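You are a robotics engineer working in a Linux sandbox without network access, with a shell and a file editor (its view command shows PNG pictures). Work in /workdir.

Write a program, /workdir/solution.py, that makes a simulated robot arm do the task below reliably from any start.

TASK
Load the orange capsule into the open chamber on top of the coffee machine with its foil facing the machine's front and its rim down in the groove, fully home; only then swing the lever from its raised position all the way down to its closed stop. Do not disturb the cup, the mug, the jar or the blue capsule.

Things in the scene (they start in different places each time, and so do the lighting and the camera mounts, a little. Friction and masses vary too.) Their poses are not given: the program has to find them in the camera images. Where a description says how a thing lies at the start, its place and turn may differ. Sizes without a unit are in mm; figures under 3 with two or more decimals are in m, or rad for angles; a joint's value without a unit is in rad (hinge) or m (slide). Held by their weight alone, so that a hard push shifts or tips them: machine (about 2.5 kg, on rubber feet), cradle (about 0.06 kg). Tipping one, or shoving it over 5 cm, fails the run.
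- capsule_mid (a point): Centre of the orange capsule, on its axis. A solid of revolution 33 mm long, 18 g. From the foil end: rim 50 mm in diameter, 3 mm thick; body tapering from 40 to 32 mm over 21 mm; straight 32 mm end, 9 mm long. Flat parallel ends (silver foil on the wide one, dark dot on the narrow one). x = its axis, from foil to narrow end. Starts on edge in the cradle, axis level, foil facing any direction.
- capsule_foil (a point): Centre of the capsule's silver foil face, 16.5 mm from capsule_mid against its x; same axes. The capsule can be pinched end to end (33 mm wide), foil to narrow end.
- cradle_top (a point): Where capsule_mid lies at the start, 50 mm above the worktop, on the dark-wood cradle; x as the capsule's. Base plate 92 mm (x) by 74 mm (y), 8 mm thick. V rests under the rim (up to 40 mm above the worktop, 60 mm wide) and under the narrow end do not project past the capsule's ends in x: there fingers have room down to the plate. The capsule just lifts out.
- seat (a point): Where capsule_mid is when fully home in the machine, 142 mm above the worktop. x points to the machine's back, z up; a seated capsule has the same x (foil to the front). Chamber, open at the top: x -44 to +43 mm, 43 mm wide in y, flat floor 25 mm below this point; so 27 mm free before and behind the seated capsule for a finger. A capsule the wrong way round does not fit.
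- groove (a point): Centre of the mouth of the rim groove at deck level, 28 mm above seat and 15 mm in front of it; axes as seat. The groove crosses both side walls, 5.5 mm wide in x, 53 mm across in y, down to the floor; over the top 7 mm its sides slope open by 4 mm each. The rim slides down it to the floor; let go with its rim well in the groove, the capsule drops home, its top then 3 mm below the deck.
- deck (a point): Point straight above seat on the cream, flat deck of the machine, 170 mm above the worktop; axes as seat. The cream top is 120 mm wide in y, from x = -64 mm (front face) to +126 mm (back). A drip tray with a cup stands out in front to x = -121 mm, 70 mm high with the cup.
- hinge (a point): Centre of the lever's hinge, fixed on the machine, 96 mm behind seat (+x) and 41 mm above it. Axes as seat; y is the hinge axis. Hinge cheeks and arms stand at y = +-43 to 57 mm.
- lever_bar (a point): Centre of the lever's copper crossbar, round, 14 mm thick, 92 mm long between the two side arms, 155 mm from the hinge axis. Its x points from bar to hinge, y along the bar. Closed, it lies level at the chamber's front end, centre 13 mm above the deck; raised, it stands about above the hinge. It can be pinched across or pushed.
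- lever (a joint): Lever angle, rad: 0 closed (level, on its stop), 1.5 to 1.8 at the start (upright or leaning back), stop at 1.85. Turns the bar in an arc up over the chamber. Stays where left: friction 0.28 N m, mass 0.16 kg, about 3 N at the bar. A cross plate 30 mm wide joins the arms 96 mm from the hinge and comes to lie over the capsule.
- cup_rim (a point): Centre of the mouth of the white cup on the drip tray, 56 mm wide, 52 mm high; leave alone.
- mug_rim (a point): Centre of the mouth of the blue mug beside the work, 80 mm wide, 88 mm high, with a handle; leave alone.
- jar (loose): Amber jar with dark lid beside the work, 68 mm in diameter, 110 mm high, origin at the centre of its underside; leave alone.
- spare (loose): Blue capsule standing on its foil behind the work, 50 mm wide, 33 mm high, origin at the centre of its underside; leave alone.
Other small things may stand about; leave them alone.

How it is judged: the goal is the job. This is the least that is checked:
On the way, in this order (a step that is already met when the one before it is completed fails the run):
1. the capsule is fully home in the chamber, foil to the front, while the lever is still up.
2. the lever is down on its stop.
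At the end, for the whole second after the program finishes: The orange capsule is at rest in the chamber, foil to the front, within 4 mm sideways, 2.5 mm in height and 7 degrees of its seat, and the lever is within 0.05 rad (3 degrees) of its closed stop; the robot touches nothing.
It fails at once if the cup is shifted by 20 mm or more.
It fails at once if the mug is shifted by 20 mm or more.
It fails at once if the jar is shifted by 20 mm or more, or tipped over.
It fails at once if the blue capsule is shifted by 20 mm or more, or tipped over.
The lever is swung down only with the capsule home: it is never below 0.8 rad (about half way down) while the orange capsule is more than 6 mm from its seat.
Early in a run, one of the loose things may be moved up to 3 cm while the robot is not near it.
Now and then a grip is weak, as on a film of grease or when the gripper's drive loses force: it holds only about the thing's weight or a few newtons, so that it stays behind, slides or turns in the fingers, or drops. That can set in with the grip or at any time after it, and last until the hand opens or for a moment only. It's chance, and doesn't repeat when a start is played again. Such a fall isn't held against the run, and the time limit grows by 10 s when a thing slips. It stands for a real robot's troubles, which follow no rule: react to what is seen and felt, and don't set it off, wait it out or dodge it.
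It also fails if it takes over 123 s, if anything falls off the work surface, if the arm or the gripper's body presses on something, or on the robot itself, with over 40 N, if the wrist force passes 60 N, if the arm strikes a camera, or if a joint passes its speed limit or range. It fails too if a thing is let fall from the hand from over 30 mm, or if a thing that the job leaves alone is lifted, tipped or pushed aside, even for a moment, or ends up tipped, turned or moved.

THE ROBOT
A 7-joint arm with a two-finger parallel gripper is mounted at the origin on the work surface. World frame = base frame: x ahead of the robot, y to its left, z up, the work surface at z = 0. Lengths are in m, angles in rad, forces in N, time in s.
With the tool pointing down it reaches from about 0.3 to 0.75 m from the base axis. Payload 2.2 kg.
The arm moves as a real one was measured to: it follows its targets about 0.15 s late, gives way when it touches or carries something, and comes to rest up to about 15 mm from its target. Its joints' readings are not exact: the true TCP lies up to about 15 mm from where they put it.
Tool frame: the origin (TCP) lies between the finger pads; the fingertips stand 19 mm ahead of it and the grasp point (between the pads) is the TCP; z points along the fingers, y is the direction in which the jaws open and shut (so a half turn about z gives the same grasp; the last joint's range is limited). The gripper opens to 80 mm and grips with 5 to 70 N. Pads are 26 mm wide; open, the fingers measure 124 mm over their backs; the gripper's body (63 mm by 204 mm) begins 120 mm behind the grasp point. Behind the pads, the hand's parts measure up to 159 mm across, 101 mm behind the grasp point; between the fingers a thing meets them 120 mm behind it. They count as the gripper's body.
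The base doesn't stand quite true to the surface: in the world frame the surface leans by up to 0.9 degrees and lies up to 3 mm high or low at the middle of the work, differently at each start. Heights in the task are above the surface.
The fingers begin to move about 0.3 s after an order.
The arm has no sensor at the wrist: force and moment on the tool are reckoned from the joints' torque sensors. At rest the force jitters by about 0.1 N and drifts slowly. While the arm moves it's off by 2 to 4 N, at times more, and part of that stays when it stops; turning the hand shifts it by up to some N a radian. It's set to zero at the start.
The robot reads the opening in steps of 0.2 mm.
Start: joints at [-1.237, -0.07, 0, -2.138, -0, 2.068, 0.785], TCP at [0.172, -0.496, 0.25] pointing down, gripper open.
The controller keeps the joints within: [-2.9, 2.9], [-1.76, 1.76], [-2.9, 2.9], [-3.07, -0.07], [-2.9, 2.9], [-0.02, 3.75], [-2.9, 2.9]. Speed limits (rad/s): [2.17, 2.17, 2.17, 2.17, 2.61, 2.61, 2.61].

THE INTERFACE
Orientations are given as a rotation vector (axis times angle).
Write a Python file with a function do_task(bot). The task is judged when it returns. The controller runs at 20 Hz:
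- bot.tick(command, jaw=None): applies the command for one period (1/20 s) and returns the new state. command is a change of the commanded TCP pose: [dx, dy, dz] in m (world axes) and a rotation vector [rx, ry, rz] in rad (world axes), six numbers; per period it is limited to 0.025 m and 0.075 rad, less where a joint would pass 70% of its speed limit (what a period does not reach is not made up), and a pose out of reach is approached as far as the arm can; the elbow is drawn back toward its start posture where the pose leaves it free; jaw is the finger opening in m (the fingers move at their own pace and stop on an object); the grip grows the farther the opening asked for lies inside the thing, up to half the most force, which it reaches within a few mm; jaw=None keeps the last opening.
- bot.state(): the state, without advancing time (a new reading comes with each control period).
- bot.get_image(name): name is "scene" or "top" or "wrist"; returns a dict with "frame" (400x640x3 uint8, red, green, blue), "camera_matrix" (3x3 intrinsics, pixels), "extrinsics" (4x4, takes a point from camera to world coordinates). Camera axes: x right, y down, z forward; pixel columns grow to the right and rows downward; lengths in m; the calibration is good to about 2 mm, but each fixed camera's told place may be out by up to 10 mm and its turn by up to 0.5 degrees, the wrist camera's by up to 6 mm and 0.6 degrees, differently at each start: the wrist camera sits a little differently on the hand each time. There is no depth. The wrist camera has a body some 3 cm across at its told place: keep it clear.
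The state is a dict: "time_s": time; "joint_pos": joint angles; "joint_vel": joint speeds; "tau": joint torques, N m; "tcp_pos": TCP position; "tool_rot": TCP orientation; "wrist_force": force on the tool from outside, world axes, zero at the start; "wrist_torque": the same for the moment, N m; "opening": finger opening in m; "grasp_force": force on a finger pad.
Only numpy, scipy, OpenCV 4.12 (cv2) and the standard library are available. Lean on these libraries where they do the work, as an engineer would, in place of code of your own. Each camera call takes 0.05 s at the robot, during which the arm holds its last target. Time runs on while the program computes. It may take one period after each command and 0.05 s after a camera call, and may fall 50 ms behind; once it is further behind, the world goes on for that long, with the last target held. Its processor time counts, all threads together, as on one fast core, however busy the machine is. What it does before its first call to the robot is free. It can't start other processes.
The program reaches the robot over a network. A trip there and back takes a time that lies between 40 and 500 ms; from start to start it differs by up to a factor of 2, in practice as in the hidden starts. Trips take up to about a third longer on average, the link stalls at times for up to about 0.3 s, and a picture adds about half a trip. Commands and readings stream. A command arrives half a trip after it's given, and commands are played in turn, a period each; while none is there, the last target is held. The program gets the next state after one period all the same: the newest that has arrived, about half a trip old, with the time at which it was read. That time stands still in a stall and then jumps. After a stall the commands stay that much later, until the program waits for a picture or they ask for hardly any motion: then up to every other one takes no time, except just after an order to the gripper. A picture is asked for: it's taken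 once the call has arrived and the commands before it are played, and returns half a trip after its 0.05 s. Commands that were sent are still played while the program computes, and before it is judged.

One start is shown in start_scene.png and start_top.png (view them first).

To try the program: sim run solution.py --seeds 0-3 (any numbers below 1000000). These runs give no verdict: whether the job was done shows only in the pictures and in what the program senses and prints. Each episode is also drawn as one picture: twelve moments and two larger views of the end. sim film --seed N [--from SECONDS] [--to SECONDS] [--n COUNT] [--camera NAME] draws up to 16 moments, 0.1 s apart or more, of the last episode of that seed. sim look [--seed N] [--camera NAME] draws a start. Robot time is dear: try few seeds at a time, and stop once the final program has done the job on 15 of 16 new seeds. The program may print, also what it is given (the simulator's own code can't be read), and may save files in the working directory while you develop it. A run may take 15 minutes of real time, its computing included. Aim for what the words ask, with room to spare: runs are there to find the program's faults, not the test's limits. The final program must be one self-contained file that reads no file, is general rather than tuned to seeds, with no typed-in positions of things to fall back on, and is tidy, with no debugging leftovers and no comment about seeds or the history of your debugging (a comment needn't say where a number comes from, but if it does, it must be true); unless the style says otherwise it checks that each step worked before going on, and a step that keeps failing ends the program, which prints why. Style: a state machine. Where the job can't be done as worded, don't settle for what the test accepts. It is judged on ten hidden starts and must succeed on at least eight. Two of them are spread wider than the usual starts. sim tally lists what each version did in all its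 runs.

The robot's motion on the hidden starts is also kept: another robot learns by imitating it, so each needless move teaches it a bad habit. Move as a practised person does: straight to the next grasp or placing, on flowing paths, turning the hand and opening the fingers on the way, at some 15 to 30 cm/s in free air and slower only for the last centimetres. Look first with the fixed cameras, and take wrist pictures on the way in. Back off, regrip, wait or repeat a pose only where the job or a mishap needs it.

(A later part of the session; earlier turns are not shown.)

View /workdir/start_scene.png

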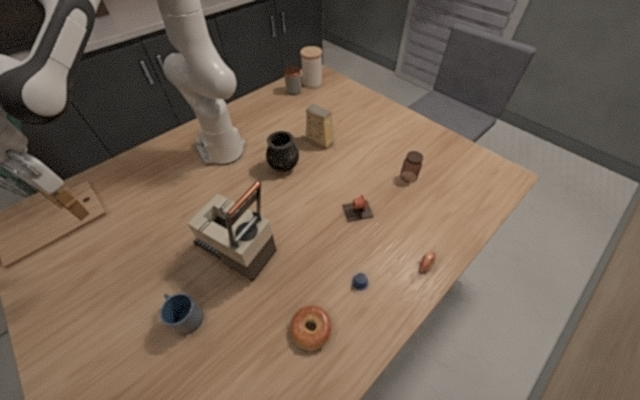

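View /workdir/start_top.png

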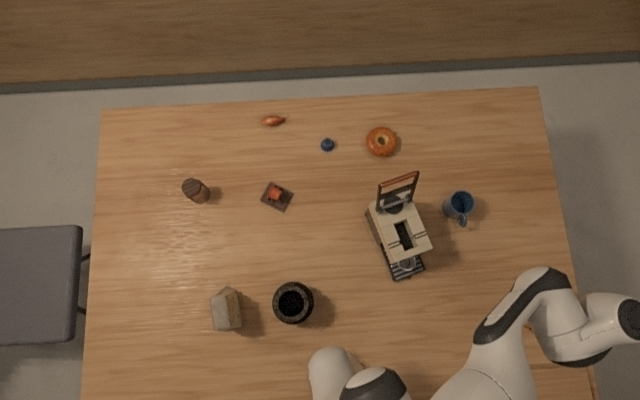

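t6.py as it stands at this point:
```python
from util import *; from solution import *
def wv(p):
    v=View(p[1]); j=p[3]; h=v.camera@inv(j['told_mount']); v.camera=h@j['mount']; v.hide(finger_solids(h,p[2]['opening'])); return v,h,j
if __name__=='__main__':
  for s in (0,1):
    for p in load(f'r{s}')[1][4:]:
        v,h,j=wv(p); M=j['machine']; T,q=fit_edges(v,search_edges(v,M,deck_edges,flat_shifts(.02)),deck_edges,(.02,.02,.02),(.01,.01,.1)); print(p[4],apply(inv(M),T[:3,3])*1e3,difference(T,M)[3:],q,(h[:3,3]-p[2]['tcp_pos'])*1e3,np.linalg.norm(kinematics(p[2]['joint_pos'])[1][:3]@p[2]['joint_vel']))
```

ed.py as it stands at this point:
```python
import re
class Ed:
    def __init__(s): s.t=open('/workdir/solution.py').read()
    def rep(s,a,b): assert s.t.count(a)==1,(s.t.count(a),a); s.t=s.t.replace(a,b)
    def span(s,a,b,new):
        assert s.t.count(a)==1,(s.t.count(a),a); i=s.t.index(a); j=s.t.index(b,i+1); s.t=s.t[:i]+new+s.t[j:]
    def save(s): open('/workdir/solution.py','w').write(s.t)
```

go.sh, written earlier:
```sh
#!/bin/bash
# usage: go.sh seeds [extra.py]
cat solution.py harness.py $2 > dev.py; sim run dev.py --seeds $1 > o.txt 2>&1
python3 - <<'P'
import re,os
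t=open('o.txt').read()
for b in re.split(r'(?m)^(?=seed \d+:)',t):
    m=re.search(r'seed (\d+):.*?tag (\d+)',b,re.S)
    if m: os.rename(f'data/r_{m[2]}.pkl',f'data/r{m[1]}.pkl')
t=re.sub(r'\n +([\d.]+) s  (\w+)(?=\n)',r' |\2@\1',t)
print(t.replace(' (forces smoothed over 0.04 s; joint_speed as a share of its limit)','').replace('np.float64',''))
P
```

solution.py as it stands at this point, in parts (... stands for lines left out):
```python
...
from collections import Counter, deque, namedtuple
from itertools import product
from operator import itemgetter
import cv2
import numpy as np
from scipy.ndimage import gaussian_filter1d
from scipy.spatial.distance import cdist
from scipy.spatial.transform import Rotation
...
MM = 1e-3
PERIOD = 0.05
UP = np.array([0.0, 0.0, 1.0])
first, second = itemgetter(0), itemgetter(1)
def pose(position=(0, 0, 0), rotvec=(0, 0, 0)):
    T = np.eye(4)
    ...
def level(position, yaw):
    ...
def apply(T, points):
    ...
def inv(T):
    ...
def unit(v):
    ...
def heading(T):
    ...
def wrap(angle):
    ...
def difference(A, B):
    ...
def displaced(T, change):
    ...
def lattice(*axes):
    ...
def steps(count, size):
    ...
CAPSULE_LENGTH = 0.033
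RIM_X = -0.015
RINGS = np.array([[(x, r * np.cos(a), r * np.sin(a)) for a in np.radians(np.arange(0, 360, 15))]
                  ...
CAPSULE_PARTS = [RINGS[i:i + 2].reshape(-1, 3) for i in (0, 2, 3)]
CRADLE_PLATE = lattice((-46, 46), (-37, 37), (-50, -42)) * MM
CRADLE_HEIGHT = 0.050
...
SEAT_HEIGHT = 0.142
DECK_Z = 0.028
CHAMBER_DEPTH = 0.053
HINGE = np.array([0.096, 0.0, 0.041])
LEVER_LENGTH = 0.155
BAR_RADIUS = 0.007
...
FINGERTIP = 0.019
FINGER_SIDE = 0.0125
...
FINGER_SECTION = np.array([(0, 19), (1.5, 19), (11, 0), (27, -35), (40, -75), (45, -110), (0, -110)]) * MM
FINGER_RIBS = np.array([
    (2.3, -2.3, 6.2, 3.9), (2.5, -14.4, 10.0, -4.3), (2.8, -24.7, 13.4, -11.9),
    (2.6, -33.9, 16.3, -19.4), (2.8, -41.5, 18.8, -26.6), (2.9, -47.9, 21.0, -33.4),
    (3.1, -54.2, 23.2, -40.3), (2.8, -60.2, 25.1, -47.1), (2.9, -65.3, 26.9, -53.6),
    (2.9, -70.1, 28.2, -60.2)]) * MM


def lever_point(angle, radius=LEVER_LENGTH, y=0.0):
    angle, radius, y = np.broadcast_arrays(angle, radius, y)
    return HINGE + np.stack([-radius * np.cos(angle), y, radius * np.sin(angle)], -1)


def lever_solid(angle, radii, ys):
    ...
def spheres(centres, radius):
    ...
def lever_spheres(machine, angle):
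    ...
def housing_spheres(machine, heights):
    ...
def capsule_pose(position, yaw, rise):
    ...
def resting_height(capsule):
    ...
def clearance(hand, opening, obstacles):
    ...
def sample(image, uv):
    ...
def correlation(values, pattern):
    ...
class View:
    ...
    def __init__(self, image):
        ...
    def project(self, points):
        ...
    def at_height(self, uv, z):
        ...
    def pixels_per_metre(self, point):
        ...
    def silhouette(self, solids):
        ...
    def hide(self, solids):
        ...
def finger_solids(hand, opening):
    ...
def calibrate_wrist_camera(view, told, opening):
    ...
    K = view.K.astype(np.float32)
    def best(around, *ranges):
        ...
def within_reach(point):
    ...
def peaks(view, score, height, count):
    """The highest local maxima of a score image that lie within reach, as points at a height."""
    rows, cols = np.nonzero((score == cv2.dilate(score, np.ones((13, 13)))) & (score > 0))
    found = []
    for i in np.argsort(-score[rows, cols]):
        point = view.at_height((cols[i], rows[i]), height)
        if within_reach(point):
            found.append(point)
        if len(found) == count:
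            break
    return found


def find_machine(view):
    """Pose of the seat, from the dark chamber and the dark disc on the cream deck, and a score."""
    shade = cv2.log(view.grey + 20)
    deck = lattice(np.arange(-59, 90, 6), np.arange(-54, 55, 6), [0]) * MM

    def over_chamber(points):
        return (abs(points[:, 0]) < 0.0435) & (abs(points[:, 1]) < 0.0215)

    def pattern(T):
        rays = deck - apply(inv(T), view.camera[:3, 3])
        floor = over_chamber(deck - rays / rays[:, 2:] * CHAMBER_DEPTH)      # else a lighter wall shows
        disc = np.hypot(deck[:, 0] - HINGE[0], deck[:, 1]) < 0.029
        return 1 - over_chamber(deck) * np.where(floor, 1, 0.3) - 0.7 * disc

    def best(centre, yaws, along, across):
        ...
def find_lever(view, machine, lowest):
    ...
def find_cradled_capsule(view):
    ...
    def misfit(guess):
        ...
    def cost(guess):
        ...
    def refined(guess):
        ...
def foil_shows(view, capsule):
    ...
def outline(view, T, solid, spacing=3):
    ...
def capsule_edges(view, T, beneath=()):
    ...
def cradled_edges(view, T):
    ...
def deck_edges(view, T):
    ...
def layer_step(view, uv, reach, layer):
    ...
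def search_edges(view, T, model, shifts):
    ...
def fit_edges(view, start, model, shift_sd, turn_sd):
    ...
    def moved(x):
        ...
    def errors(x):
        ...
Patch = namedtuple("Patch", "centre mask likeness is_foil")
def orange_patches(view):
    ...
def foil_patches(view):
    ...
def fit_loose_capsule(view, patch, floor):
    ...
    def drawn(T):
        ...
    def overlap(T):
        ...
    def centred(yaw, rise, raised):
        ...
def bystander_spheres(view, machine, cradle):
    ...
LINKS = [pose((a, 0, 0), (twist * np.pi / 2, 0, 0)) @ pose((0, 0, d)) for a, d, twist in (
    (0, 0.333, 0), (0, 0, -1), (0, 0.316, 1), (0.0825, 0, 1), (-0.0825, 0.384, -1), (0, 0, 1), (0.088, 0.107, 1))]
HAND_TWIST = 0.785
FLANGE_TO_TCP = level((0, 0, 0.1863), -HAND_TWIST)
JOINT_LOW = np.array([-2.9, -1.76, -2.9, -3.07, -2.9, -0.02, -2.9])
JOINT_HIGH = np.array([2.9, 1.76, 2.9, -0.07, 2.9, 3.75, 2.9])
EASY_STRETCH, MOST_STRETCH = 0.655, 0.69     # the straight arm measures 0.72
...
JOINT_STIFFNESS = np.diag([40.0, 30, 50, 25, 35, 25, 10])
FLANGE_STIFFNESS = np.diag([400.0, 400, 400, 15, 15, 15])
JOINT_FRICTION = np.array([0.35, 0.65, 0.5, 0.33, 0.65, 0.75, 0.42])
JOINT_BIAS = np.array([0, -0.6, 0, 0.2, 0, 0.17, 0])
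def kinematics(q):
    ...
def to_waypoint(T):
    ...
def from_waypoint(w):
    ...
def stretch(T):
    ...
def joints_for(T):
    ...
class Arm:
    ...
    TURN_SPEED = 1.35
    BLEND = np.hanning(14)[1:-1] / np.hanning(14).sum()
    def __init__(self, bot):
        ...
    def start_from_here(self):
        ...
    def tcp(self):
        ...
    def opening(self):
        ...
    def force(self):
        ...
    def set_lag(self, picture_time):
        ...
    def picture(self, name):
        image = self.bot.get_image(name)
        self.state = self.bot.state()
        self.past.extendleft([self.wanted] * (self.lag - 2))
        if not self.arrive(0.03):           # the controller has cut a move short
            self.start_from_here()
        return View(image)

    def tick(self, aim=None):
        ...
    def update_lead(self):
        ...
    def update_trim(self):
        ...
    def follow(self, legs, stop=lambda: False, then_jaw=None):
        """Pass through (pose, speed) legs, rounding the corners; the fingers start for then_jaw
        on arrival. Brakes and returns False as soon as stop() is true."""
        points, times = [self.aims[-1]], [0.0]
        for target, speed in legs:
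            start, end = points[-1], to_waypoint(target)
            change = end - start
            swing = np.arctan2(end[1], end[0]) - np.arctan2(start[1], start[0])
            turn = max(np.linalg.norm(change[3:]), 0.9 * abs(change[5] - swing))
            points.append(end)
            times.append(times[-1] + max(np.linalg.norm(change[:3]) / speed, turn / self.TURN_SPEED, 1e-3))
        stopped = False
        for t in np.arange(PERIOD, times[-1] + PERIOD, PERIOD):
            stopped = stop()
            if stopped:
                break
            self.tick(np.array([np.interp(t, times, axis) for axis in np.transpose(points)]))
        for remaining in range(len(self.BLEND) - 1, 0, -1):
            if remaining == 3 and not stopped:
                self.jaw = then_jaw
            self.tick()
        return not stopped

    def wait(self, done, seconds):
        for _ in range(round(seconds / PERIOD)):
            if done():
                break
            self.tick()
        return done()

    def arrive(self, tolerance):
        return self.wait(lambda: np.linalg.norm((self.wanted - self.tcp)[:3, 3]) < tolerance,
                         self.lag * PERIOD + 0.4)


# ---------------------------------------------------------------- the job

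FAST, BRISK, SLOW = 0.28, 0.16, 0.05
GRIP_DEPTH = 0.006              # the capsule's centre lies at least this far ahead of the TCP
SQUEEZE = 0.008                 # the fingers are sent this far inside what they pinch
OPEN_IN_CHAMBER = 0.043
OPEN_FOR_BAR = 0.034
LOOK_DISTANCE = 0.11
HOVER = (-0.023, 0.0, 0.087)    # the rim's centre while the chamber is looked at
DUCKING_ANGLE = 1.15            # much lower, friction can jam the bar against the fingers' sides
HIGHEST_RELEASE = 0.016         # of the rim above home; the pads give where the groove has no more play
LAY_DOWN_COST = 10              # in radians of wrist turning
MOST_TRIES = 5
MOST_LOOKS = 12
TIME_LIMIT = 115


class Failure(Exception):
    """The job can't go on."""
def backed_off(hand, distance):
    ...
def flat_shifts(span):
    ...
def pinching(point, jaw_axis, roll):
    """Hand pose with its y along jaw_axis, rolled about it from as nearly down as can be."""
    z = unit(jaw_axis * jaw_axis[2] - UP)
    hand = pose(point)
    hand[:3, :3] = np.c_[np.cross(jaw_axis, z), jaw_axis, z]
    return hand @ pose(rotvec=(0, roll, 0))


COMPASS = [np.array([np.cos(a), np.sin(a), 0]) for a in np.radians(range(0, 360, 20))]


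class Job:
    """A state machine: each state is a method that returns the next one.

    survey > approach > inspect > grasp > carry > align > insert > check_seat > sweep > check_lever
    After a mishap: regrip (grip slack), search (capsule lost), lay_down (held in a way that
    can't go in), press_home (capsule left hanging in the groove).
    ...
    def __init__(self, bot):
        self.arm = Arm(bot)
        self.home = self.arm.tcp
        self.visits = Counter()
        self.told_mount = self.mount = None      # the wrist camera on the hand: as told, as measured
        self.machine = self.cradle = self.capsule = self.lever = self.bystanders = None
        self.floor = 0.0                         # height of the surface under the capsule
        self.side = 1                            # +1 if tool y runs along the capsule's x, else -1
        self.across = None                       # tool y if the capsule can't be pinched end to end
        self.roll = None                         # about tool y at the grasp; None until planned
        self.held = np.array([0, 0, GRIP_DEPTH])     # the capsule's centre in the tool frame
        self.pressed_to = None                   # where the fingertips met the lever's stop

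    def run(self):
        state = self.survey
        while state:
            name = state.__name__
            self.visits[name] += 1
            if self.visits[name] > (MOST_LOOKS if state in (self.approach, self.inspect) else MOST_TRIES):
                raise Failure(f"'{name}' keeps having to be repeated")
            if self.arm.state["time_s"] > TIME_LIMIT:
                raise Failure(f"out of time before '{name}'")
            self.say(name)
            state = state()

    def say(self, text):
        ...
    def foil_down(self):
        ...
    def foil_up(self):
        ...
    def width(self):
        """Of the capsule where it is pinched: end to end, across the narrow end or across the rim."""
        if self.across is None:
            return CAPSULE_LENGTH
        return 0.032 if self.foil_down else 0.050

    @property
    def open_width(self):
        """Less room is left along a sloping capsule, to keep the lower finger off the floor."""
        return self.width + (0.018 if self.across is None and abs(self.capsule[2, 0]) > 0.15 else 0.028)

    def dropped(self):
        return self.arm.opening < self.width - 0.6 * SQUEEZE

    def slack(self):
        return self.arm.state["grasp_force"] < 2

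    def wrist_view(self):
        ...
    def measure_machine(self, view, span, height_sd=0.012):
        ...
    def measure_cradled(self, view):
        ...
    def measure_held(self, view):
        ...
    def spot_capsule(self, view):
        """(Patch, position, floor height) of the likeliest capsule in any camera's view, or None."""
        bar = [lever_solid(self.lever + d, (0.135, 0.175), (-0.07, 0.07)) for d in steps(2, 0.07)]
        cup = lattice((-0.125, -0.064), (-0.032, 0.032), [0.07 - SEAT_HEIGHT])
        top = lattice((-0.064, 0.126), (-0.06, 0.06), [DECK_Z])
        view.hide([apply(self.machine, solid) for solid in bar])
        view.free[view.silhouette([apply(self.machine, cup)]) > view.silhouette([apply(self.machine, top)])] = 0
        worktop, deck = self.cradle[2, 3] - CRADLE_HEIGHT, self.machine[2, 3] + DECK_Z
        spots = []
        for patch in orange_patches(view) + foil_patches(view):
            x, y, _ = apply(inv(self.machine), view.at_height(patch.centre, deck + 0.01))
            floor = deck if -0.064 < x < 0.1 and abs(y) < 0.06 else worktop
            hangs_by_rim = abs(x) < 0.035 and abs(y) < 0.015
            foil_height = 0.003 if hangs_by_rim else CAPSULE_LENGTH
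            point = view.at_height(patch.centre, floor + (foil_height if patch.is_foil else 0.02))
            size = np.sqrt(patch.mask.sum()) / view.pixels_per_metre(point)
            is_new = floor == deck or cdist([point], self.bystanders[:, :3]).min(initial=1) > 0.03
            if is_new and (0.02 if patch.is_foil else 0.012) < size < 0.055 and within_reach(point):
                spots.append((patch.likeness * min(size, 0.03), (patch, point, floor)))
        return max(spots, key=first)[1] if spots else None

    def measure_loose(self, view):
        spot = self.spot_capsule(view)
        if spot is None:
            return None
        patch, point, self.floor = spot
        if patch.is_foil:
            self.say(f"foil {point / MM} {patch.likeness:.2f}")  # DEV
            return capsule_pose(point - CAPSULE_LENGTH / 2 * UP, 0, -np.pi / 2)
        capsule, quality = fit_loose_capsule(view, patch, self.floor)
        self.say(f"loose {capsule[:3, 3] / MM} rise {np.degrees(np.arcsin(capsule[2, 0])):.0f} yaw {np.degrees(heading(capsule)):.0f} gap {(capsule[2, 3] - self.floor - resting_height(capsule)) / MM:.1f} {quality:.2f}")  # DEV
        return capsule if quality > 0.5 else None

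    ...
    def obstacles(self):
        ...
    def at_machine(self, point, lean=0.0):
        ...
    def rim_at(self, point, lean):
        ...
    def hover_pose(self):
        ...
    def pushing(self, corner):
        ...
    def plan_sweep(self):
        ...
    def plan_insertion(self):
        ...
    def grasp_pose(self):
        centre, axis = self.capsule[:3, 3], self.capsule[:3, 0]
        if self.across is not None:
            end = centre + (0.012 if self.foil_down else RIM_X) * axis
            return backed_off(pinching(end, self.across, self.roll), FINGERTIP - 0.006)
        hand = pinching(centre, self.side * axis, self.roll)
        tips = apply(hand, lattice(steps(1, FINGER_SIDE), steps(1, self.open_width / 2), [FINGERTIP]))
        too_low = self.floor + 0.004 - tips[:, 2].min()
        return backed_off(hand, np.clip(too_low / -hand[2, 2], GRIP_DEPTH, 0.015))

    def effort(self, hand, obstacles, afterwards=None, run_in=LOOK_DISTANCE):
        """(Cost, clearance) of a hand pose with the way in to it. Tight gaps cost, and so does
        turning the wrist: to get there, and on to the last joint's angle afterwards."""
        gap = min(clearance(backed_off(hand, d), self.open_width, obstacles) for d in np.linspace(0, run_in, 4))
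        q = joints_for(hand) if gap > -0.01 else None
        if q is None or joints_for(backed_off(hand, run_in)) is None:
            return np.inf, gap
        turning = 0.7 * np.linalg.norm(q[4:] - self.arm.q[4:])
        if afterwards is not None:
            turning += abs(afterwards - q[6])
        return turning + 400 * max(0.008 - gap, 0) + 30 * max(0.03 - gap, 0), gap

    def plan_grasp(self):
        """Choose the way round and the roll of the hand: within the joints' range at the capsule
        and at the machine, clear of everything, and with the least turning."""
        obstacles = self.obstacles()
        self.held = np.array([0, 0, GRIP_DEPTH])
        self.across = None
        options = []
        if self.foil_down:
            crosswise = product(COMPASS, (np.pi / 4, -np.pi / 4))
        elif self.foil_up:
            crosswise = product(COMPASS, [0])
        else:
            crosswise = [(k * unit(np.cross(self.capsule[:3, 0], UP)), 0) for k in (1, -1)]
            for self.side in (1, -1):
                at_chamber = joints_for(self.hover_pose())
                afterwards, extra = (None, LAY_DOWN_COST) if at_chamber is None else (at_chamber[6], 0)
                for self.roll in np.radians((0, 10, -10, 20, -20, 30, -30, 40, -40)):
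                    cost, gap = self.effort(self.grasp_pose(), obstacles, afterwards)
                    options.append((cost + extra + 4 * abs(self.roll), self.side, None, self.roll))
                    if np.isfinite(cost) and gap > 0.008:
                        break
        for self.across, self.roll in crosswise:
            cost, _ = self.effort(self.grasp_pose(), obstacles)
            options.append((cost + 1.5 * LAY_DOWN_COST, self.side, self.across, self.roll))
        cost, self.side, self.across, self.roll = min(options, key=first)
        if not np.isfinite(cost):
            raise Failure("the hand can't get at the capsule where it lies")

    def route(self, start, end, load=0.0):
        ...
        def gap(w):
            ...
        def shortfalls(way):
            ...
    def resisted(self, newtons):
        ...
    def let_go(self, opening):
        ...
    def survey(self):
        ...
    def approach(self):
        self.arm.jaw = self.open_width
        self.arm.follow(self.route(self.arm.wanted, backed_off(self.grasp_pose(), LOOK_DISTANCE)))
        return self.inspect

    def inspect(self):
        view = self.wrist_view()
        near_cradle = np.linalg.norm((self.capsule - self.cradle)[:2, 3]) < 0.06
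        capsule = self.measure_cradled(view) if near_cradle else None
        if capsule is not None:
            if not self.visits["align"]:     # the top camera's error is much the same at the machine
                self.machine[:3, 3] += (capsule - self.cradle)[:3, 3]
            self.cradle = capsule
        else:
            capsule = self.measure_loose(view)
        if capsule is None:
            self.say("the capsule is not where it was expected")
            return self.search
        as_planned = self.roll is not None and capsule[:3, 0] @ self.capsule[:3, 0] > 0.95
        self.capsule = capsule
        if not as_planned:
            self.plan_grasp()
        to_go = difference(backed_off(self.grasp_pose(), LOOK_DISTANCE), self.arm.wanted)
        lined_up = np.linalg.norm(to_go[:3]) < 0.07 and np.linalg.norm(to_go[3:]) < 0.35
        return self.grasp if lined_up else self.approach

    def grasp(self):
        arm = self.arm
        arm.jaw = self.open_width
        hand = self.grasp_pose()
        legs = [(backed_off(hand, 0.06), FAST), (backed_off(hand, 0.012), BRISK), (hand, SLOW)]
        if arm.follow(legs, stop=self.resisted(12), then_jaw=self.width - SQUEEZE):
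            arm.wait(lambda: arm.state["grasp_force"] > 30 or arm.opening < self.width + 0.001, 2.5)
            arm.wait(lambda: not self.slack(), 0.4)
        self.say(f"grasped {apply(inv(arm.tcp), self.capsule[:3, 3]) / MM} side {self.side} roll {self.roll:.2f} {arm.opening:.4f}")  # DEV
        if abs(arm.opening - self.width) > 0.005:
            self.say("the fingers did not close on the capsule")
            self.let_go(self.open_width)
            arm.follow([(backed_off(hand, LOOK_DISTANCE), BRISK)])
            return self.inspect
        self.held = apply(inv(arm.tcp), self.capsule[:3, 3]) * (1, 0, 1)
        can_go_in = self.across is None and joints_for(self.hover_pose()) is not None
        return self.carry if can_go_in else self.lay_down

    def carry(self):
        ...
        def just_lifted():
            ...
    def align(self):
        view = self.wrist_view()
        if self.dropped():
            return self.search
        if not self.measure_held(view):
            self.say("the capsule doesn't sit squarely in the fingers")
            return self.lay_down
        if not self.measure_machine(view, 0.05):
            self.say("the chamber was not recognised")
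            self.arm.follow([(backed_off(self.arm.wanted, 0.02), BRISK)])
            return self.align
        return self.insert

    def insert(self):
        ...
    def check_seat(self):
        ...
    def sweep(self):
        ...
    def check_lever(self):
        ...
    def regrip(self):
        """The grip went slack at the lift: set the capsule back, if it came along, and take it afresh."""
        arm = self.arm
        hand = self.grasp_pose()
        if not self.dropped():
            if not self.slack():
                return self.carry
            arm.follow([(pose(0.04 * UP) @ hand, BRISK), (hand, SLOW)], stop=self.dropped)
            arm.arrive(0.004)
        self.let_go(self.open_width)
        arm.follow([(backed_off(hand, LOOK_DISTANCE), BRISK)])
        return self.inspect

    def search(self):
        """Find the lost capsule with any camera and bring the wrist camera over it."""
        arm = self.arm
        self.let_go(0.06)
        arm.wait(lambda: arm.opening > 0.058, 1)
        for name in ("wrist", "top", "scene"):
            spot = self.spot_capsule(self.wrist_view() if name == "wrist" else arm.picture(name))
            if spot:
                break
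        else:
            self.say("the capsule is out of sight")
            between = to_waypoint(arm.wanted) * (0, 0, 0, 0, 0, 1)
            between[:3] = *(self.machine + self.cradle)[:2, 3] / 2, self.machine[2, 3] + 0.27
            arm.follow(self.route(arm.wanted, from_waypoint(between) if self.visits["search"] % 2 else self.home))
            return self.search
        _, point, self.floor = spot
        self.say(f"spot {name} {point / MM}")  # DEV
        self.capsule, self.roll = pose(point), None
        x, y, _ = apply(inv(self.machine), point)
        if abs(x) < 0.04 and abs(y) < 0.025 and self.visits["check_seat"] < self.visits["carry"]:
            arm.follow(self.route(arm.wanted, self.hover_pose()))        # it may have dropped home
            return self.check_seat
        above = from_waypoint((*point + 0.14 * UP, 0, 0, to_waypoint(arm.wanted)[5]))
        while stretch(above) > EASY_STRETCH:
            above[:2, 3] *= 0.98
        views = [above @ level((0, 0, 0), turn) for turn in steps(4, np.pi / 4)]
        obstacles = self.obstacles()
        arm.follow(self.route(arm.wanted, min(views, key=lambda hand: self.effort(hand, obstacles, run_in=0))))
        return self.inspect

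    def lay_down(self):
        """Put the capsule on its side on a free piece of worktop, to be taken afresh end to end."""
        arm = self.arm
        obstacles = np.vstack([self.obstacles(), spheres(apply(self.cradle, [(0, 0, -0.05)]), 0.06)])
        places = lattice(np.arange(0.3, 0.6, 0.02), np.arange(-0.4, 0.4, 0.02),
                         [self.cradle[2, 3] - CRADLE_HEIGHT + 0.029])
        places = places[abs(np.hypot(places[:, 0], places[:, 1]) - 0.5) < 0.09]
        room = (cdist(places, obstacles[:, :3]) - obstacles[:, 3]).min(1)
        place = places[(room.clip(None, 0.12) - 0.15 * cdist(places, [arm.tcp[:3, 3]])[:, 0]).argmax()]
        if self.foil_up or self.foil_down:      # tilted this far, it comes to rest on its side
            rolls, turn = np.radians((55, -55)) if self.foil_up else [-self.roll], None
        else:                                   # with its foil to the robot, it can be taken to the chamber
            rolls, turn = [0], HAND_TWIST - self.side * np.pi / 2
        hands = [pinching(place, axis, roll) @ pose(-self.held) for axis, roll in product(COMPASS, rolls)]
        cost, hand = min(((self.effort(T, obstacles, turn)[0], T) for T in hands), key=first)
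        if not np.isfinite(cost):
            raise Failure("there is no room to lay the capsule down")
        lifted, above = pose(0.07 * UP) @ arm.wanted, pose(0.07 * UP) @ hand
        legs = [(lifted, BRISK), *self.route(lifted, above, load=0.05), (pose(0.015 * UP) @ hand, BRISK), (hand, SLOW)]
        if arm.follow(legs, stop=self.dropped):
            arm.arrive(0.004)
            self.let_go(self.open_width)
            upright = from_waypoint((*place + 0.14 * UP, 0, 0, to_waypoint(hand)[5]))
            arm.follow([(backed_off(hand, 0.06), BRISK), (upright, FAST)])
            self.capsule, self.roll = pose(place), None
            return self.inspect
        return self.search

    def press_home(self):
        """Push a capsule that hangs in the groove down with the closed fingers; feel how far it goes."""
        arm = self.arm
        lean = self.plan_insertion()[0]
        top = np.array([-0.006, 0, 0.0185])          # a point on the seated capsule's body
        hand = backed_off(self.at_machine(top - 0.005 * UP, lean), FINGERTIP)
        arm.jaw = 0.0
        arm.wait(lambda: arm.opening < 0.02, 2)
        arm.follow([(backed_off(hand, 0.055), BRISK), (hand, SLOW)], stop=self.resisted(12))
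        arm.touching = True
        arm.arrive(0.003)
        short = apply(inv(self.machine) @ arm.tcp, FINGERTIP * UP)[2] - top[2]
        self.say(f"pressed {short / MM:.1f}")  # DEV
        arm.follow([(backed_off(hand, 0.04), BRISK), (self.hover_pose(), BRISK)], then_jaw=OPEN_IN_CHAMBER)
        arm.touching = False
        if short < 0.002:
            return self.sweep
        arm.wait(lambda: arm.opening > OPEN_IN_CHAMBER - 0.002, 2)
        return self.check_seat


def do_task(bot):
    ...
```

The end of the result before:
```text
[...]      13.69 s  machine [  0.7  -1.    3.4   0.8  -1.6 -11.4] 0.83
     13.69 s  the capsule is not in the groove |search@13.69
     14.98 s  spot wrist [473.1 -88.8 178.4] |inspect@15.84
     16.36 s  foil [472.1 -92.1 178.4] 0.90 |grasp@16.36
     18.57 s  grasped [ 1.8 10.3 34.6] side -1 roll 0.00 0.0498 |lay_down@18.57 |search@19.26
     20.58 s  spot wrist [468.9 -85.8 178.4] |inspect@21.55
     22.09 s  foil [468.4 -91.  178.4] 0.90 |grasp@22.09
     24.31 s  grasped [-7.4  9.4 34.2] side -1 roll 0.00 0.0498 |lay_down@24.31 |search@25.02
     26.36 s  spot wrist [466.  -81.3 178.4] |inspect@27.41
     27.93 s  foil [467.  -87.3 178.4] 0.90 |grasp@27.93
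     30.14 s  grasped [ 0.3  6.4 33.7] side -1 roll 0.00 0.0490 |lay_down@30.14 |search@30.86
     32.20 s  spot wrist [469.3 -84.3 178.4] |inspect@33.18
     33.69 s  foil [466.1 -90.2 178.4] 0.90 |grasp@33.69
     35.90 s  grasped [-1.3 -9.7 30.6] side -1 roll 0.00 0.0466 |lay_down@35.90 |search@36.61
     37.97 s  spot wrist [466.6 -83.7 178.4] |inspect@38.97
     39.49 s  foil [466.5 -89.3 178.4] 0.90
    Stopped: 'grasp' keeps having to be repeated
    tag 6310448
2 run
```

```bash
cd /workdir; sim film --seed 27 --from 17.5 --to 19.0 --n 6 --camera wrist; cp $(ls -t pics/part* | head -1) m.png; python3 - <<'E'
from t6 import *
for s in (27,28):
  log,p,n=load(f'r{s}'); M=p[-1][3]['machine']
  for l in log:
    st=l[3]
    if 17.5<st['time_s']-(s-27)*.2<19.2 and round(st['time_s']*20)%2==0: print(st['time_s'],(apply(inv(M)@pose(st['tcp_pos'],st['tool_rot']),FINGERTIP*UP)*1e3).round(1),round(st['opening']*1e3,1),round(st['grasp_force']),st['wrist_force'].round())
E
```

View /workdir/m.png

```text
picture: /workdir/pics/part_1_27.png
17.6 [-14.2  -3.5  29. ] 78.0 5 [-9.  2.  9.]
17.7083 [-14.1  -3.5  29.4] 78.0 4 [-9.  2.  7.]
17.8 [-14.2  -3.5  29.3] 78.0 4 [-9.  2.  8.]
17.9083 [-14.2  -3.5  29.2] 78.0 5 [-9.  2.  8.]
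18.0 [-14.2  -3.5  29.2] 78.0 5 [-9.  2.  8.]
18.2917 [-21.3  -6.7  27.8] 55.1 10 [-13.  -0.  12.]
18.4917 [-17.7  -5.3  28.6] 42.6 15 [-9.  1.  9.]
18.6083 [-17.7  -5.4  28.6] 42.4 15 [-9.  2.  9.]
18.7 [-17.6  -5.4  28.6] 42.4 15 [-9.  2.  9.]
18.7167 [-17.6  -5.4  28.6] 42.4 15 [-9.  2.  9.]
18.825 [-17.6  -5.4  28.5] 42.4 15 [-9.  2. 10.]
18.9 [-17.6  -5.4  28.4] 42.4 15 [-10.   2.  10.]
19.0 [-17.6  -5.3  28.4] 42.4 15 [-10.   1.  10.]
19.0917 [-17.6  -5.3  28.4] 42.4 15 [-10.   1.  10.]
19.1917 [-17.5  -5.3  28.7] 42.4 15 [-10.   1.   7.]
17.7167 [10.3 -3.2 36.9] 78.0 0 [-1. -1.  1.]
17.8083 [10.9 -3.  30.9] 78.0 9 [-6.  1. 19.]
17.9167 [10.9 -3.  31.5] 78.0 5 [-3.  0. 11.]
18.0167 [11.  -3.  31.2] 78.0 6 [-5.  1. 13.]
18.125 [11.1 -3.  31.2] 78.0 6 [-5.  1. 14.]
18.2083 [11.1 -3.  31.2] 78.0 6 [-5.  1. 14.]
18.325 [12.8 -3.  31.3] 73.2 4 [-1. -1. 10.]
18.4083 [16.  -3.1 30.9] 65.5 3 [ 1. -1.  7.]
18.5083 [19.6 -3.1 30.5] 55.7 3 [ 3. -1.  6.]
18.7083 [22.  -3.1 30.2] 44.2 37 [ 1. -1.  9.]
18.775 [22.  -3.1 30.1] 44.2 37 [ 1. -0.  9.]
18.8167 [22.  -3.1 30.1] 44.2 37 [ 1. -0. 10.]
18.9083 [22.  -3.1 30.1] 44.2 37 [ 1. -0. 10.]
19.025 [22.  -3.1 30. ] 44.2 37 [ 2. -0. 11.]
19.075 [22.  -3.1 30. ] 44.2 37 [ 2. -0. 11.]
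19.1167 [22.  -3.1 30. ] 44.2 37 [ 2. -0. 11.]
19.1917 [22.  -3.1 30. ] 44.2 37 [ 2. -0. 11.]
19.3 [22.  -3.1 30.1] 44.2 37 [ 2. -1.  9.]
```

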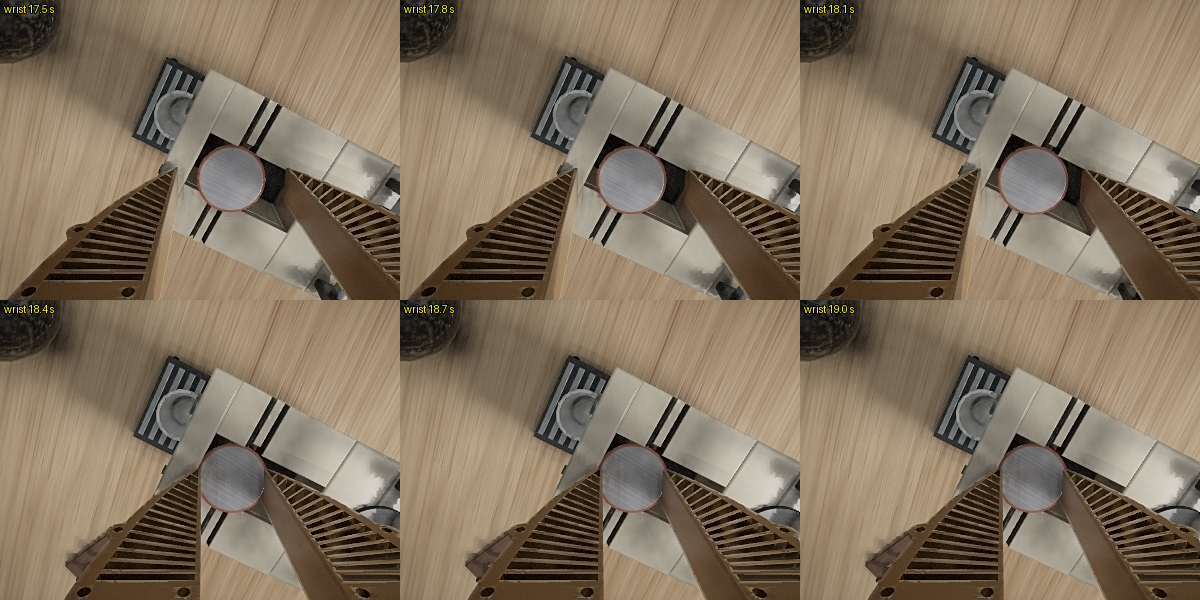

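```bash
cd /workdir; python3 - <<'E'
from ed import *
e=Ed()
e.span("    def arrive","\n\n# ---",'''    def arrive(self, tolerance):
        def there():
            shift, turn = np.linalg.norm(difference(self.wanted, self.tcp).reshape(2, 3), axis=1)
            return shift < tolerance and turn < 0.1

        return self.wait(there, self.lag * PERIOD + 0.4)
''')
e.rep("self.arrive(0.03):           #","self.arrive(0.025):          #")
e.rep('''    @property
    def width''','''    @property
    def hanging(self):
        """Foil up in the chamber, with its rim on the deck."""
        return self.foil_up and over_chamber(apply(inv(self.machine), self.capsule[:3, 3]))

    @property
    def width''')
e.span("    def over_chamber","    def pattern","")
e.rep("def lever_point(",'''def over_chamber(points):
    return (abs(points[..., 0]) < 0.0435) & (abs(points[..., 1]) < 0.0215)


def lever_point(''')
e.span("            x, y, _ = apply(inv(self.machine), view.at_height","            point = view",'''            on_deck = apply(inv(self.machine), view.at_height(patch.centre, deck + 0.01))
            floor = deck if -0.064 < on_deck[0] < 0.1 and abs(on_deck[1]) < 0.06 else worktop
            foil_height = 0.003 if over_chamber(on_deck) else CAPSULE_LENGTH
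''')
e.rep('''        x, y, _ = apply(inv(self.machine), point)
        if abs(x) < 0.04 and abs(y) < 0.025 and self.visits["check_seat"] < self.visits["carry"]:
''','''        if np.linalg.norm((point - self.machine[:3, 3])[:2]) < 0.035 and self.previous != self.check_seat:
''')
e.rep("            state = state()\n","            state, self.previous = state(), state\n")
e.rep("        self.visits = Counter()\n","        self.visits = Counter()\n        self.previous = None\n")
e.span('''        """Less room is left''',"    def dropped",'''        """Less room is left in the chamber, and along a sloping capsule to keep a finger off the floor."""
        if self.hanging:
            return self.width + 0.013
        return self.width + (0.018 if self.across is None and abs(self.capsule[2, 0]) > 0.15 else 0.028)

''')
e.rep("crosswise = product(COMPASS, [0])","crosswise = product(np.outer((1, -1), self.machine[:3, 0]) if self.hanging else COMPASS, [0])")
e.rep("FINGERTIP - 0.006)","0.013 if self.foil_down else 0.009)")
e.rep('''        self.capsule = capsule
        if not as_planned''','''        self.capsule = capsule
        if self.hanging and not -0.008 < apply(inv(self.machine), capsule[:3, 3])[0] < 0.004:
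            return self.centre_rim
        if not as_planned''')
e.rep("    def lay_down(self):",'''    def centre_rim(self):
        """Slide a hanging capsule by its foil to the chamber's middle, where both fingers fit in."""
        arm = self.arm
        lean = self.plan_insertion()[0]
        x, y, _ = apply(inv(self.machine), self.capsule[:3, 3])
        start, end = (backed_off(self.at_machine((at, y, DECK_Z), lean), FINGERTIP) for at in (x, -0.003 - 0.15 * x))
        arm.jaw = 0.01
        arm.follow([*self.route(arm.wanted, backed_off(start, 0.03)), (start, SLOW)])
        arm.touching = True
        arm.follow([(end, SLOW / 2)])
        arm.follow([(self.hover_pose(), BRISK)])
        self.let_go(self.open_width)
        arm.wait(lambda: arm.opening > self.open_width - 0.002, 1)
        self.roll = None
        return self.inspect

    def lay_down(self):''')
e.rep("            end = centre + (0.012 if self.foil_down else RIM_X) * axis\n            return backed_off(pinching(end, self.across, self.roll),","""            end = centre + (0.012 if self.foil_down else RIM_X) * axis
            lean = self.plan_insertion()[0] if self.hanging else 0
            jaw_axis = apply(pose(rotvec=-lean * self.machine[:3, 1]), self.across)
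            return backed_off(pinching(end, jaw_axis, self.roll),""")
e.rep("press_home (capsule left hanging in the groove).","centre_rim (fallen into the chamber foil up), press_home (stuck high in the groove).")
e.rep("Push a capsule that hangs in the groove","Push a capsule that sticks in the groove")
e.rep("        self.arm.follow(self.route(self.arm.wanted, backed_off(self.grasp_pose(), LOOK_DISTANCE)))\n","""        hand = self.grasp_pose()
        self.arm.follow([*self.route(self.arm.wanted, backed_off(hand, RUN_IN)), (backed_off(hand, LOOK_DISTANCE), 0.2)])
""")
e.rep("LOOK_DISTANCE = 0.11\n","RUN_IN = 0.125                  # length of the straight way in to a grasp\nLOOK_DISTANCE = 0.085           # what is left of it when the wrist picture is taken\n")
e.rep("run_in=LOOK_DISTANCE","run_in=RUN_IN")
e.rep("[(backed_off(hand, 0.06), FAST), (backed_off(hand, 0.012)","[(backed_off(hand, 0.058), 0.2), (backed_off(hand, 0.012)")
e.rep('''        if not self.measure_held(view):
''','''        if not self.measure_held(view) or abs(self.held[0]) > 0.009:     # the fingers would hit a wall
''')
e.rep("MOST_TRIES = 5","MOST_TRIES = 6")
e.save()
E
./go.sh 27-29 x.py | grep -v -e drawn -e "s  lag" -e "s  seat" -e "s  machine"
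```

```text
seed 27: ran (42.43 s, 0.73 s of it while the program computed)
  peaks: {'wrist_N': 10.23, 'joint_speed': 0.38}
  printed: |survey@0.00
      3.89 s  capsule [(1.0), (0.49)] [  3.3  -4.4   6.1 -13.2  -3.7  54.6] |grasp@3.89
      6.09 s  grasped [ 0.7 -0.2  6. ] side 1 roll 0.00 0.0314 |carry@6.09 |align@8.46
      9.07 s  held [-1.5  0.2  8.8] [ 0.7 -0.   6. ] 1.00
     11.86 s  the capsule is not in the groove |search@11.86
     13.27 s  spot wrist [517.5  60.2 176.3] |inspect@14.12
     14.68 s  foil [519.1  57.9 176.3] 0.90 |centre_rim@14.68 |inspect@19.12
     19.67 s  foil [522.2  58.6 176.3] 0.90 |grasp@19.67
     21.54 s  grasped [-0.3 -1.9 19.5] side 1 roll 0.00 0.0458 |lay_down@21.54 |search@22.26
     23.68 s  spot wrist [523.2  57.  176.3] |check_seat@24.51
     25.03 s  the capsule is not in the groove |search@25.03
     25.59 s  spot wrist [524.5  55.7 176.2] |inspect@26.40
     26.99 s  foil [525.2  53.8 176.2] 0.90 |grasp@26.99
     29.21 s  grasped [-0.1 -2.2 20.5] side 1 roll 0.00 0.0472 |lay_down@29.21 |search@29.95
     31.39 s  spot wrist [525.9  56.2 176.2] |check_seat@32.18
     32.79 s  the capsule is not in the groove |search@32.79
     33.48 s  spot wrist [526.5  57.9 182.5] |inspect@34.28
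     34.83 s  foil [527.6  55.1 182.5] 0.90 |grasp@34.83
     37.10 s  grasped [ 0.1 -2.8 20.4] side 1 roll 0.00 0.0452 |lay_down@37.10 |search@37.81
     39.52 s  spot wrist [527.8  57.8 182.5] |check_seat@40.33
     40.91 s  the capsule is not in the groove
    Stopped: 'search' keeps having to be repeated
    tag 5974790
seed 28: ran (52.79 s, 0.55 s of it while the program computed)
  peaks: {'wrist_N': 10.44, 'joint_speed': 0.42}
  printed: |survey@0.00
      5.30 s  capsule [(1.0), (0.31)] [ 18.4 -12.7   7.7   9.  -30.5  22. ] |grasp@5.30
      7.45 s  grasped [-0.  -0.4  6.5] side -1 roll 0.00 0.0312 |carry@7.45 |align@10.64
     11.14 s  held [ 0.1  0.4 10.4] [-0.  -0.   6.5] 0.94
     13.89 s  the capsule is not in the groove |search@13.89
     15.21 s  spot wrist [480.4 -88.3 177.3] |inspect@16.07
     16.57 s  foil [479.  -91.7 177.3] 0.90 |centre_rim@16.57 |inspect@21.48
     21.95 s  foil [462.9 -82.3 177.3] 0.90 |grasp@21.95
     23.82 s  grasped [ 0.1  2.7 19.6] side -1 roll 0.00 0.0448
     23.82 s  the fingers did not close on the capsule |inspect@25.64
     26.15 s  foil [464.3 -84.1 177.3] 0.90 |grasp@26.15
     28.08 s  grasped [-1.   1.8 22.6] side -1 roll 0.00 0.0472 |lay_down@28.08 |search@28.81
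     30.18 s  spot wrist [464.  -79.6 177.3] |check_seat@30.99
     31.48 s  the capsule is not in the groove |search@31.48
     32.04 s  spot wrist [463.8 -82.6 177.2] |inspect@32.89
     33.41 s  foil [463.1 -85.6 177.2] 0.90 |grasp@33.41
     35.61 s  grasped [-0.  2. 21.] side -1 roll 0.00 0.0434
     35.61 s  the fingers did not close on the capsule |inspect@37.44
     37.95 s  foil [466.2 -84.5 177.2] 0.90 |grasp@37.95
     39.90 s  grasped [-0.3  1.8 22.5] side -1 roll 0.00 0.0448
     39.90 s  the fingers did not close on the capsule |inspect@41.76
     42.27 s  foil [468.8 -85.5 177.2] 0.90 |centre_rim@42.27 |inspect@46.60
     47.13 s  foil [464.  -82.1 177.2] 0.90 |grasp@47.13
     48.98 s  grasped [ 0.3  2.6 19.2] side -1 roll 0.00 0.0448
     48.98 s  the fingers did not close on the capsule |inspect@50.79
     51.36 s  foil [465.6 -84.6 177.2] 0.90
    Stopped: 'grasp' keeps having to be repeated
    tag 6310448
seed 29: ran (55.01 s, 0.96 s of it while the program computed)
  peaks: {'wrist_N': 3.65, 'joint_speed': 0.45}
  printed: |survey@0.00
      5.18 s  capsule [(1.0), (0.51)] [ 15.4   0.9   2.  -12.3 -18.7  15.6] |grasp@5.18
      7.37 s  grasped [ 1.1 -0.7  8.3] side 1 roll 0.00 0.0312 |carry@7.37 |align@10.16
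     10.82 s  held [ 0.6 -0.1  8.2] [ 1.1 -0.   8.3] 1.00
     13.34 s  the capsule is not in the groove |search@13.34
     14.65 s  spot wrist [ 423.5 -273.3  183.8] |inspect@15.60
     16.10 s  foil [ 422.2 -275.4  183.8] 0.90 |centre_rim@16.10 |inspect@20.61
     21.08 s  foil [ 438.7 -273.9  183.8] 0.90 |grasp@21.08
     22.93 s  grasped [ 2.5 -3.4 19.3] side 1 roll 0.00 0.0452 |lay_down@22.93 |search@23.70
     25.00 s  spot wrist [ 438.1 -275.   183.8] |check_seat@25.80
     26.29 s  the capsule is not in the groove |search@26.29
     26.73 s  spot wrist [ 437.6 -277.1  184. ] |inspect@27.96
     28.48 s  foil [ 436.4 -278.9  184. ] 0.90 |approach@28.48 |inspect@29.82
     30.31 s  foil [ 437.1 -277.1  184. ] 0.90 |grasp@30.31
     32.24 s  grasped [ 1.3 -1.9 24. ] side 1 roll 0.00 0.0452 |lay_down@32.24 |search@32.98
     34.36 s  spot wrist [ 438.6 -275.2  184. ] |check_seat@35.16
     35.65 s  the capsule is not in the groove |search@35.65
     36.08 s  spot wrist [ 437.6 -276.4  183.9] |inspect@37.28
     37.79 s  foil [ 437.5 -279.   183.9] 0.90 |approach@37.79 |inspect@39.12
     39.64 s  foil [ 437.6 -277.   183.9] 0.90 |grasp@39.64
     41.66 s  grasped [ 1.3 -1.5 24.8] side 1 roll 0.00 0.0442
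     41.66 s  the fingers did not close on the capsule |inspect@43.45
     43.92 s  foil [ 436.4 -276.9  183.9] 0.90 |grasp@43.92
     45.89 s  grasped [ 1.7 -2.8 21.3] side 1 roll 0.00 0.0448
     45.89 s  the fingers did not close on the capsule |inspect@47.69
     48.22 s  foil [ 437.7 -277.7  183.9] 0.90 |grasp@48.22
     50.12 s  grasped [ 2.  -2.6 22.2] side 1 roll 0.00 0.0472 |lay_down@50.12 |search@50.83
     52.21 s  spot wrist [ 438.9 -274.3  183.9] |check_seat@53.00
     53.50 s  the capsule is not in the groove
    Stopped: 'search' keeps having to be repeated
    tag 4737587
3 run
```

```bash
cd /workdir; python3 - <<'E'
from ed import *
e=Ed()
e.rep("return 0.032 if self.foil_down else 0.050","return 0.032 if self.foil_down else 0.045       # the thin rim sinks into the pads")
e.span("        if self.hanging:\n            return self.width","    def dropped",'''        tight = self.hanging or (self.across is None and abs(self.capsule[2, 0]) > 0.15)
        return self.width + (0.018 if tight else 0.028)

''')
e.rep("        _, point, self.floor = spot\n        self.say(f\"spot","        patch, point, self.floor = spot\n        self.say(f\"spot")
e.rep("        if np.linalg.norm((point - self.machine[:3, 3])[:2]) < 0.035 and self.previous != self.check_seat:","        at_seat = not patch.is_foil and np.linalg.norm((point - self.machine[:3, 3])[:2]) < 0.035\n        if at_seat and self.previous != self.check_seat:")
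e.save()
E
./go.sh 28-29 x.py | grep -v -e drawn -e "s  lag" -e "s  machine"
```

```text
seed 28: ran (56.88 s, 0.77 s of it while the program computed)
  peaks: {'wrist_N': 9.68, 'joint_speed': 0.75}
  printed: |survey@0.00
      5.32 s  capsule [(1.0), (0.33)] [ 18.3 -12.8   7.6  10.9 -30.5  20.3] |grasp@5.32
      7.45 s  grasped [-0.  -0.5  6.5] side -1 roll 0.00 0.0312 |carry@7.45 |align@10.65
     11.14 s  held [-0.1  0.5  7. ] [-0.  -0.   6.5] 0.93
     13.90 s  seat [-0.5 -0.3 -1. ] 0.28
     13.90 s  seat [-0.  -0.4  7.9] 0.27
     13.90 s  seat [ 0.7  0.1 23.9] 0.17
     13.90 s  seat [ 1.  -0.  30.8] 0.17
     13.90 s  the capsule is not in the groove |search@13.90
     15.23 s  spot wrist [471.2 -85.6 177.9] |inspect@16.15
     16.67 s  foil [470.3 -89.  177.9] 0.90 |centre_rim@16.67 |inspect@21.20
     21.75 s  foil [463.6 -82.5 177.9] 0.90 |grasp@21.75
     23.60 s  grasped [ 0.8  2.6 19.5] side -1 roll 0.00 0.0442 |lay_down@23.60 |inspect@29.09
     30.46 s  foil [ 440.9 -261.7   40.6] 0.90 |approach@30.46 |inspect@31.49
     32.05 s  foil [ 443.  -261.1   40.6] 0.90 |grasp@32.05
     34.10 s  grasped [ 0.9  1.1 26.4] side -1 roll 0.00 0.0442 |lay_down@34.10 |search@35.49
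     36.96 s  spot wrist [ 422.8 -270.8   27.6] |inspect@38.26
     38.77 s  foil [ 442.1 -261.8   40.6] 0.90 |grasp@38.77
     41.11 s  grasped [-1.6  2.7 24.6] side -1 roll 0.00 0.0448 |lay_down@41.11 |search@41.77
     43.17 s  spot wrist [ 436.5 -255.3   40.6] |inspect@44.17
     44.63 s  foil [ 435.4 -259.6   40.6] 0.90 |grasp@44.63
     47.06 s  grasped [-0.1  1.9 20.4] side -1 roll 0.00 0.0418 |lay_down@47.06 |search@47.64
     49.08 s  spot wrist [ 443.1 -255.5   40.6] |inspect@50.08
     50.67 s  foil [ 441.9 -260.6   40.6] 0.90 |grasp@50.67
     53.08 s  grasped [-2.9  1.  20.5] side -1 roll 0.00 0.0400
     53.08 s  the fingers did not close on the capsule |inspect@54.93
     55.44 s  foil [ 442.3 -258.3   40.6] 0.90
    Stopped: 'grasp' keeps having to be repeated
    tag 6310448
seed 29: ran (49.84 s, 0.86 s of it while the program computed)
  peaks: {'wrist_N': 11.18, 'joint_speed': 0.71}
  printed: |survey@0.00
      5.19 s  capsule [(1.0), (0.49)] [ 15.4   1.    2.2 -11.7 -18.5  17.6] |grasp@5.19
      7.37 s  grasped [ 1.1 -0.7  8.3] side 1 roll 0.00 0.0312 |carry@7.37 |align@10.16
     10.82 s  held [ 0.6 -0.1  8.3] [ 1.1 -0.   8.3] 1.00
     13.34 s  seat [-1.  -1.7  6.8] 0.30
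     13.34 s  seat [-1.3 -1.1  8.7] 0.30
     13.34 s  seat [ 0.4  0.2 30.5] 0.14
     13.34 s  seat [ 0.3  0.4 40.3] 0.11
     13.34 s  the capsule is not in the groove |search@13.34
     14.65 s  spot wrist [ 422.9 -272.6  183.9] |inspect@15.58
     16.07 s  foil [ 421.8 -275.4  183.9] 0.90 |centre_rim@16.07 |inspect@20.68
     21.18 s  foil [ 438.8 -273.7  183.9] 0.90 |grasp@21.18
     23.03 s  grasped [ 2.5 -3.6 19.3] side 1 roll 0.00 0.0450 |lay_down@23.03 |inspect@28.54
     29.02 s  loose [481.5 -94.8  22.4] rise -17 yaw -119 gap 0.2 1.00 |approach@29.02 |inspect@31.38
     31.88 s  loose [482.2 -89.5  27.2] rise -15 yaw -119 gap 4.5 0.99 |grasp@31.88
     34.02 s  grasped [-1.3 -1.4  8.1] side 1 roll 0.35 0.0312 |carry@34.02 |align@36.47
     37.82 s  held [-3.9 -0.   7.8] [-1.3 -0.   8.1] 1.00
     39.88 s  in [-0.3 -1.2  3.  -8.   7.  16.1] lean 6.5 h 0.013 reached 0.0177 |check_seat@41.58
     42.13 s  seat [-0.2 -0.5  2.7] 1.00 |sweep@42.13
     46.80 s  down [-6.5  1.9  8.7] |check_lever@47.85
     48.35 s  lever 0.020 0.23 short -2.8 1.2
     48.35 s  done: the capsule is home and the lever is on its stop
    tag 4737587
2 run
```

```bash
cd /workdir; python3 - <<'E'
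from ed import *
e=Ed()
e.rep("else 0.045  ","else 0.048  ")
e.rep("        return self.arm.opening < self.width - 0.6 * SQUEEZE","        return self.slack() and self.arm.opening < self.width - 0.6 * SQUEEZE")
e.rep("        if abs(arm.opening - self.width) > 0.005:","        if self.dropped() or arm.opening > self.width + 0.005:")
e.rep("turn = max(np.linalg.norm(change[3:]), 0.9 * abs(change[5] - swing))","turn = max(abs(change[5]), 0.9 * abs(change[5] - swing)) + 1.2 * np.linalg.norm(change[3:5])")
e.rep("np.radians((55, -55))","np.radians((60, -60))")
e.save()
E
./go.sh 27-28 x.py | grep -v -e drawn -e "s  lag" -e "s  machine" -e "s  seat"
```

```text
seed 27: ran (51.98 s, 0.33 s of it while the program computed)
  peaks: {'wrist_N': 11.06, 'joint_speed': 0.37}
  printed: |survey@0.00
      3.91 s  capsule [(1.0), (0.49)] [  3.1  -4.3   5.6 -12.8  -6.1  54.3] |grasp@3.91
      6.06 s  grasped [ 0.6 -0.2  6. ] side 1 roll 0.00 0.0312 |carry@6.06 |regrip@6.87 |inspect@9.77
     10.46 s  capsule [(1.0), (0.3)] [ -1.1  -2.6   0.9  33.1 -21.2  -7.8] |grasp@10.46
     12.65 s  grasped [ 0.1 -0.2  2.4] side 1 roll 0.00 0.0312 |carry@12.65 |align@15.05
     15.67 s  held [-2.5  0.3  5. ] [ 0.1 -0.   2.4] 1.00
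     18.38 s  the capsule is not in the groove |search@18.38
     19.82 s  spot wrist [511.7  57.1 176.7] |inspect@20.71
     21.28 s  foil [513.4  55.3 176.7] 0.90 |centre_rim@21.28 |inspect@25.91
     26.40 s  foil [513.9  56.6 176.7] 0.90 |centre_rim@26.40 |inspect@30.68
     31.23 s  foil [514.5  56.5 176.7] 0.90 |centre_rim@31.23 |inspect@35.53
     36.09 s  foil [515.4  56.2 176.7] 0.90 |centre_rim@36.09 |inspect@40.39
     40.96 s  foil [515.9  56.1 176.7] 0.90 |centre_rim@40.96 |inspect@45.17
     45.70 s  foil [516.   56.4 176.7] 0.90 |centre_rim@45.70 |inspect@49.92
     50.52 s  foil [516.1  56.3 176.7] 0.90
    Stopped: 'centre_rim' keeps having to be repeated
    tag 5974790
seed 28: ran (50.6 s, 0.95 s of it while the program computed)
  peaks: {'wrist_N': 15.28, 'joint_speed': 0.69}
  printed: |survey@0.00
      5.33 s  capsule [(1.0), (0.35)] [ 18.3 -12.8   7.7  10.1 -30.3  20.7] |grasp@5.33
      7.43 s  grasped [ 0.  -0.5  6.6] side -1 roll 0.00 0.0312 |carry@7.43 |align@10.67
     11.16 s  held [-0.2  0.5  7.2] [ 0.  -0.   6.6] 0.93
     13.92 s  the capsule is not in the groove |search@13.92
     15.25 s  spot wrist [473.3 -86.8 177.5] |inspect@16.17
     16.68 s  foil [472.4 -90.2 177.5] 0.90 |centre_rim@16.68 |inspect@21.27
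     21.80 s  foil [463.2 -82.5 177.5] 0.90 |grasp@21.80
     23.65 s  grasped [ 0.4  2.2 19.6] side -1 roll 0.00 0.0470 |lay_down@23.65 |inspect@29.67
     30.18 s  loose [ 408.4 -280.9   28.6] rise -19 yaw 27 gap 0.4 0.98 |approach@30.18 |inspect@32.53
     33.04 s  loose [ 409.3 -282.3   26.2] rise -19 yaw 28 gap -1.9 1.00 |grasp@33.04
     35.08 s  grasped [ 0.2 -0.2 15.4] side -1 roll -0.17 0.0320 |carry@35.08 |align@37.95
     38.45 s  held [-3.4  0.3 18.1] [ 0.2 -0.  15.4] 1.00
     40.50 s  in [-0.   0.6  3.8  3.2  0.   0.9] lean 0.5 h 0.003 reached 0.0070 |check_seat@42.29
     47.59 s  down [-0.5  1.6  9.6] |check_lever@48.67
     49.15 s  lever 0.050 0.23 short 1.6 -0.1
     49.15 s  done: the capsule is home and the lever is on its stop
    tag 6310448
2 run
```

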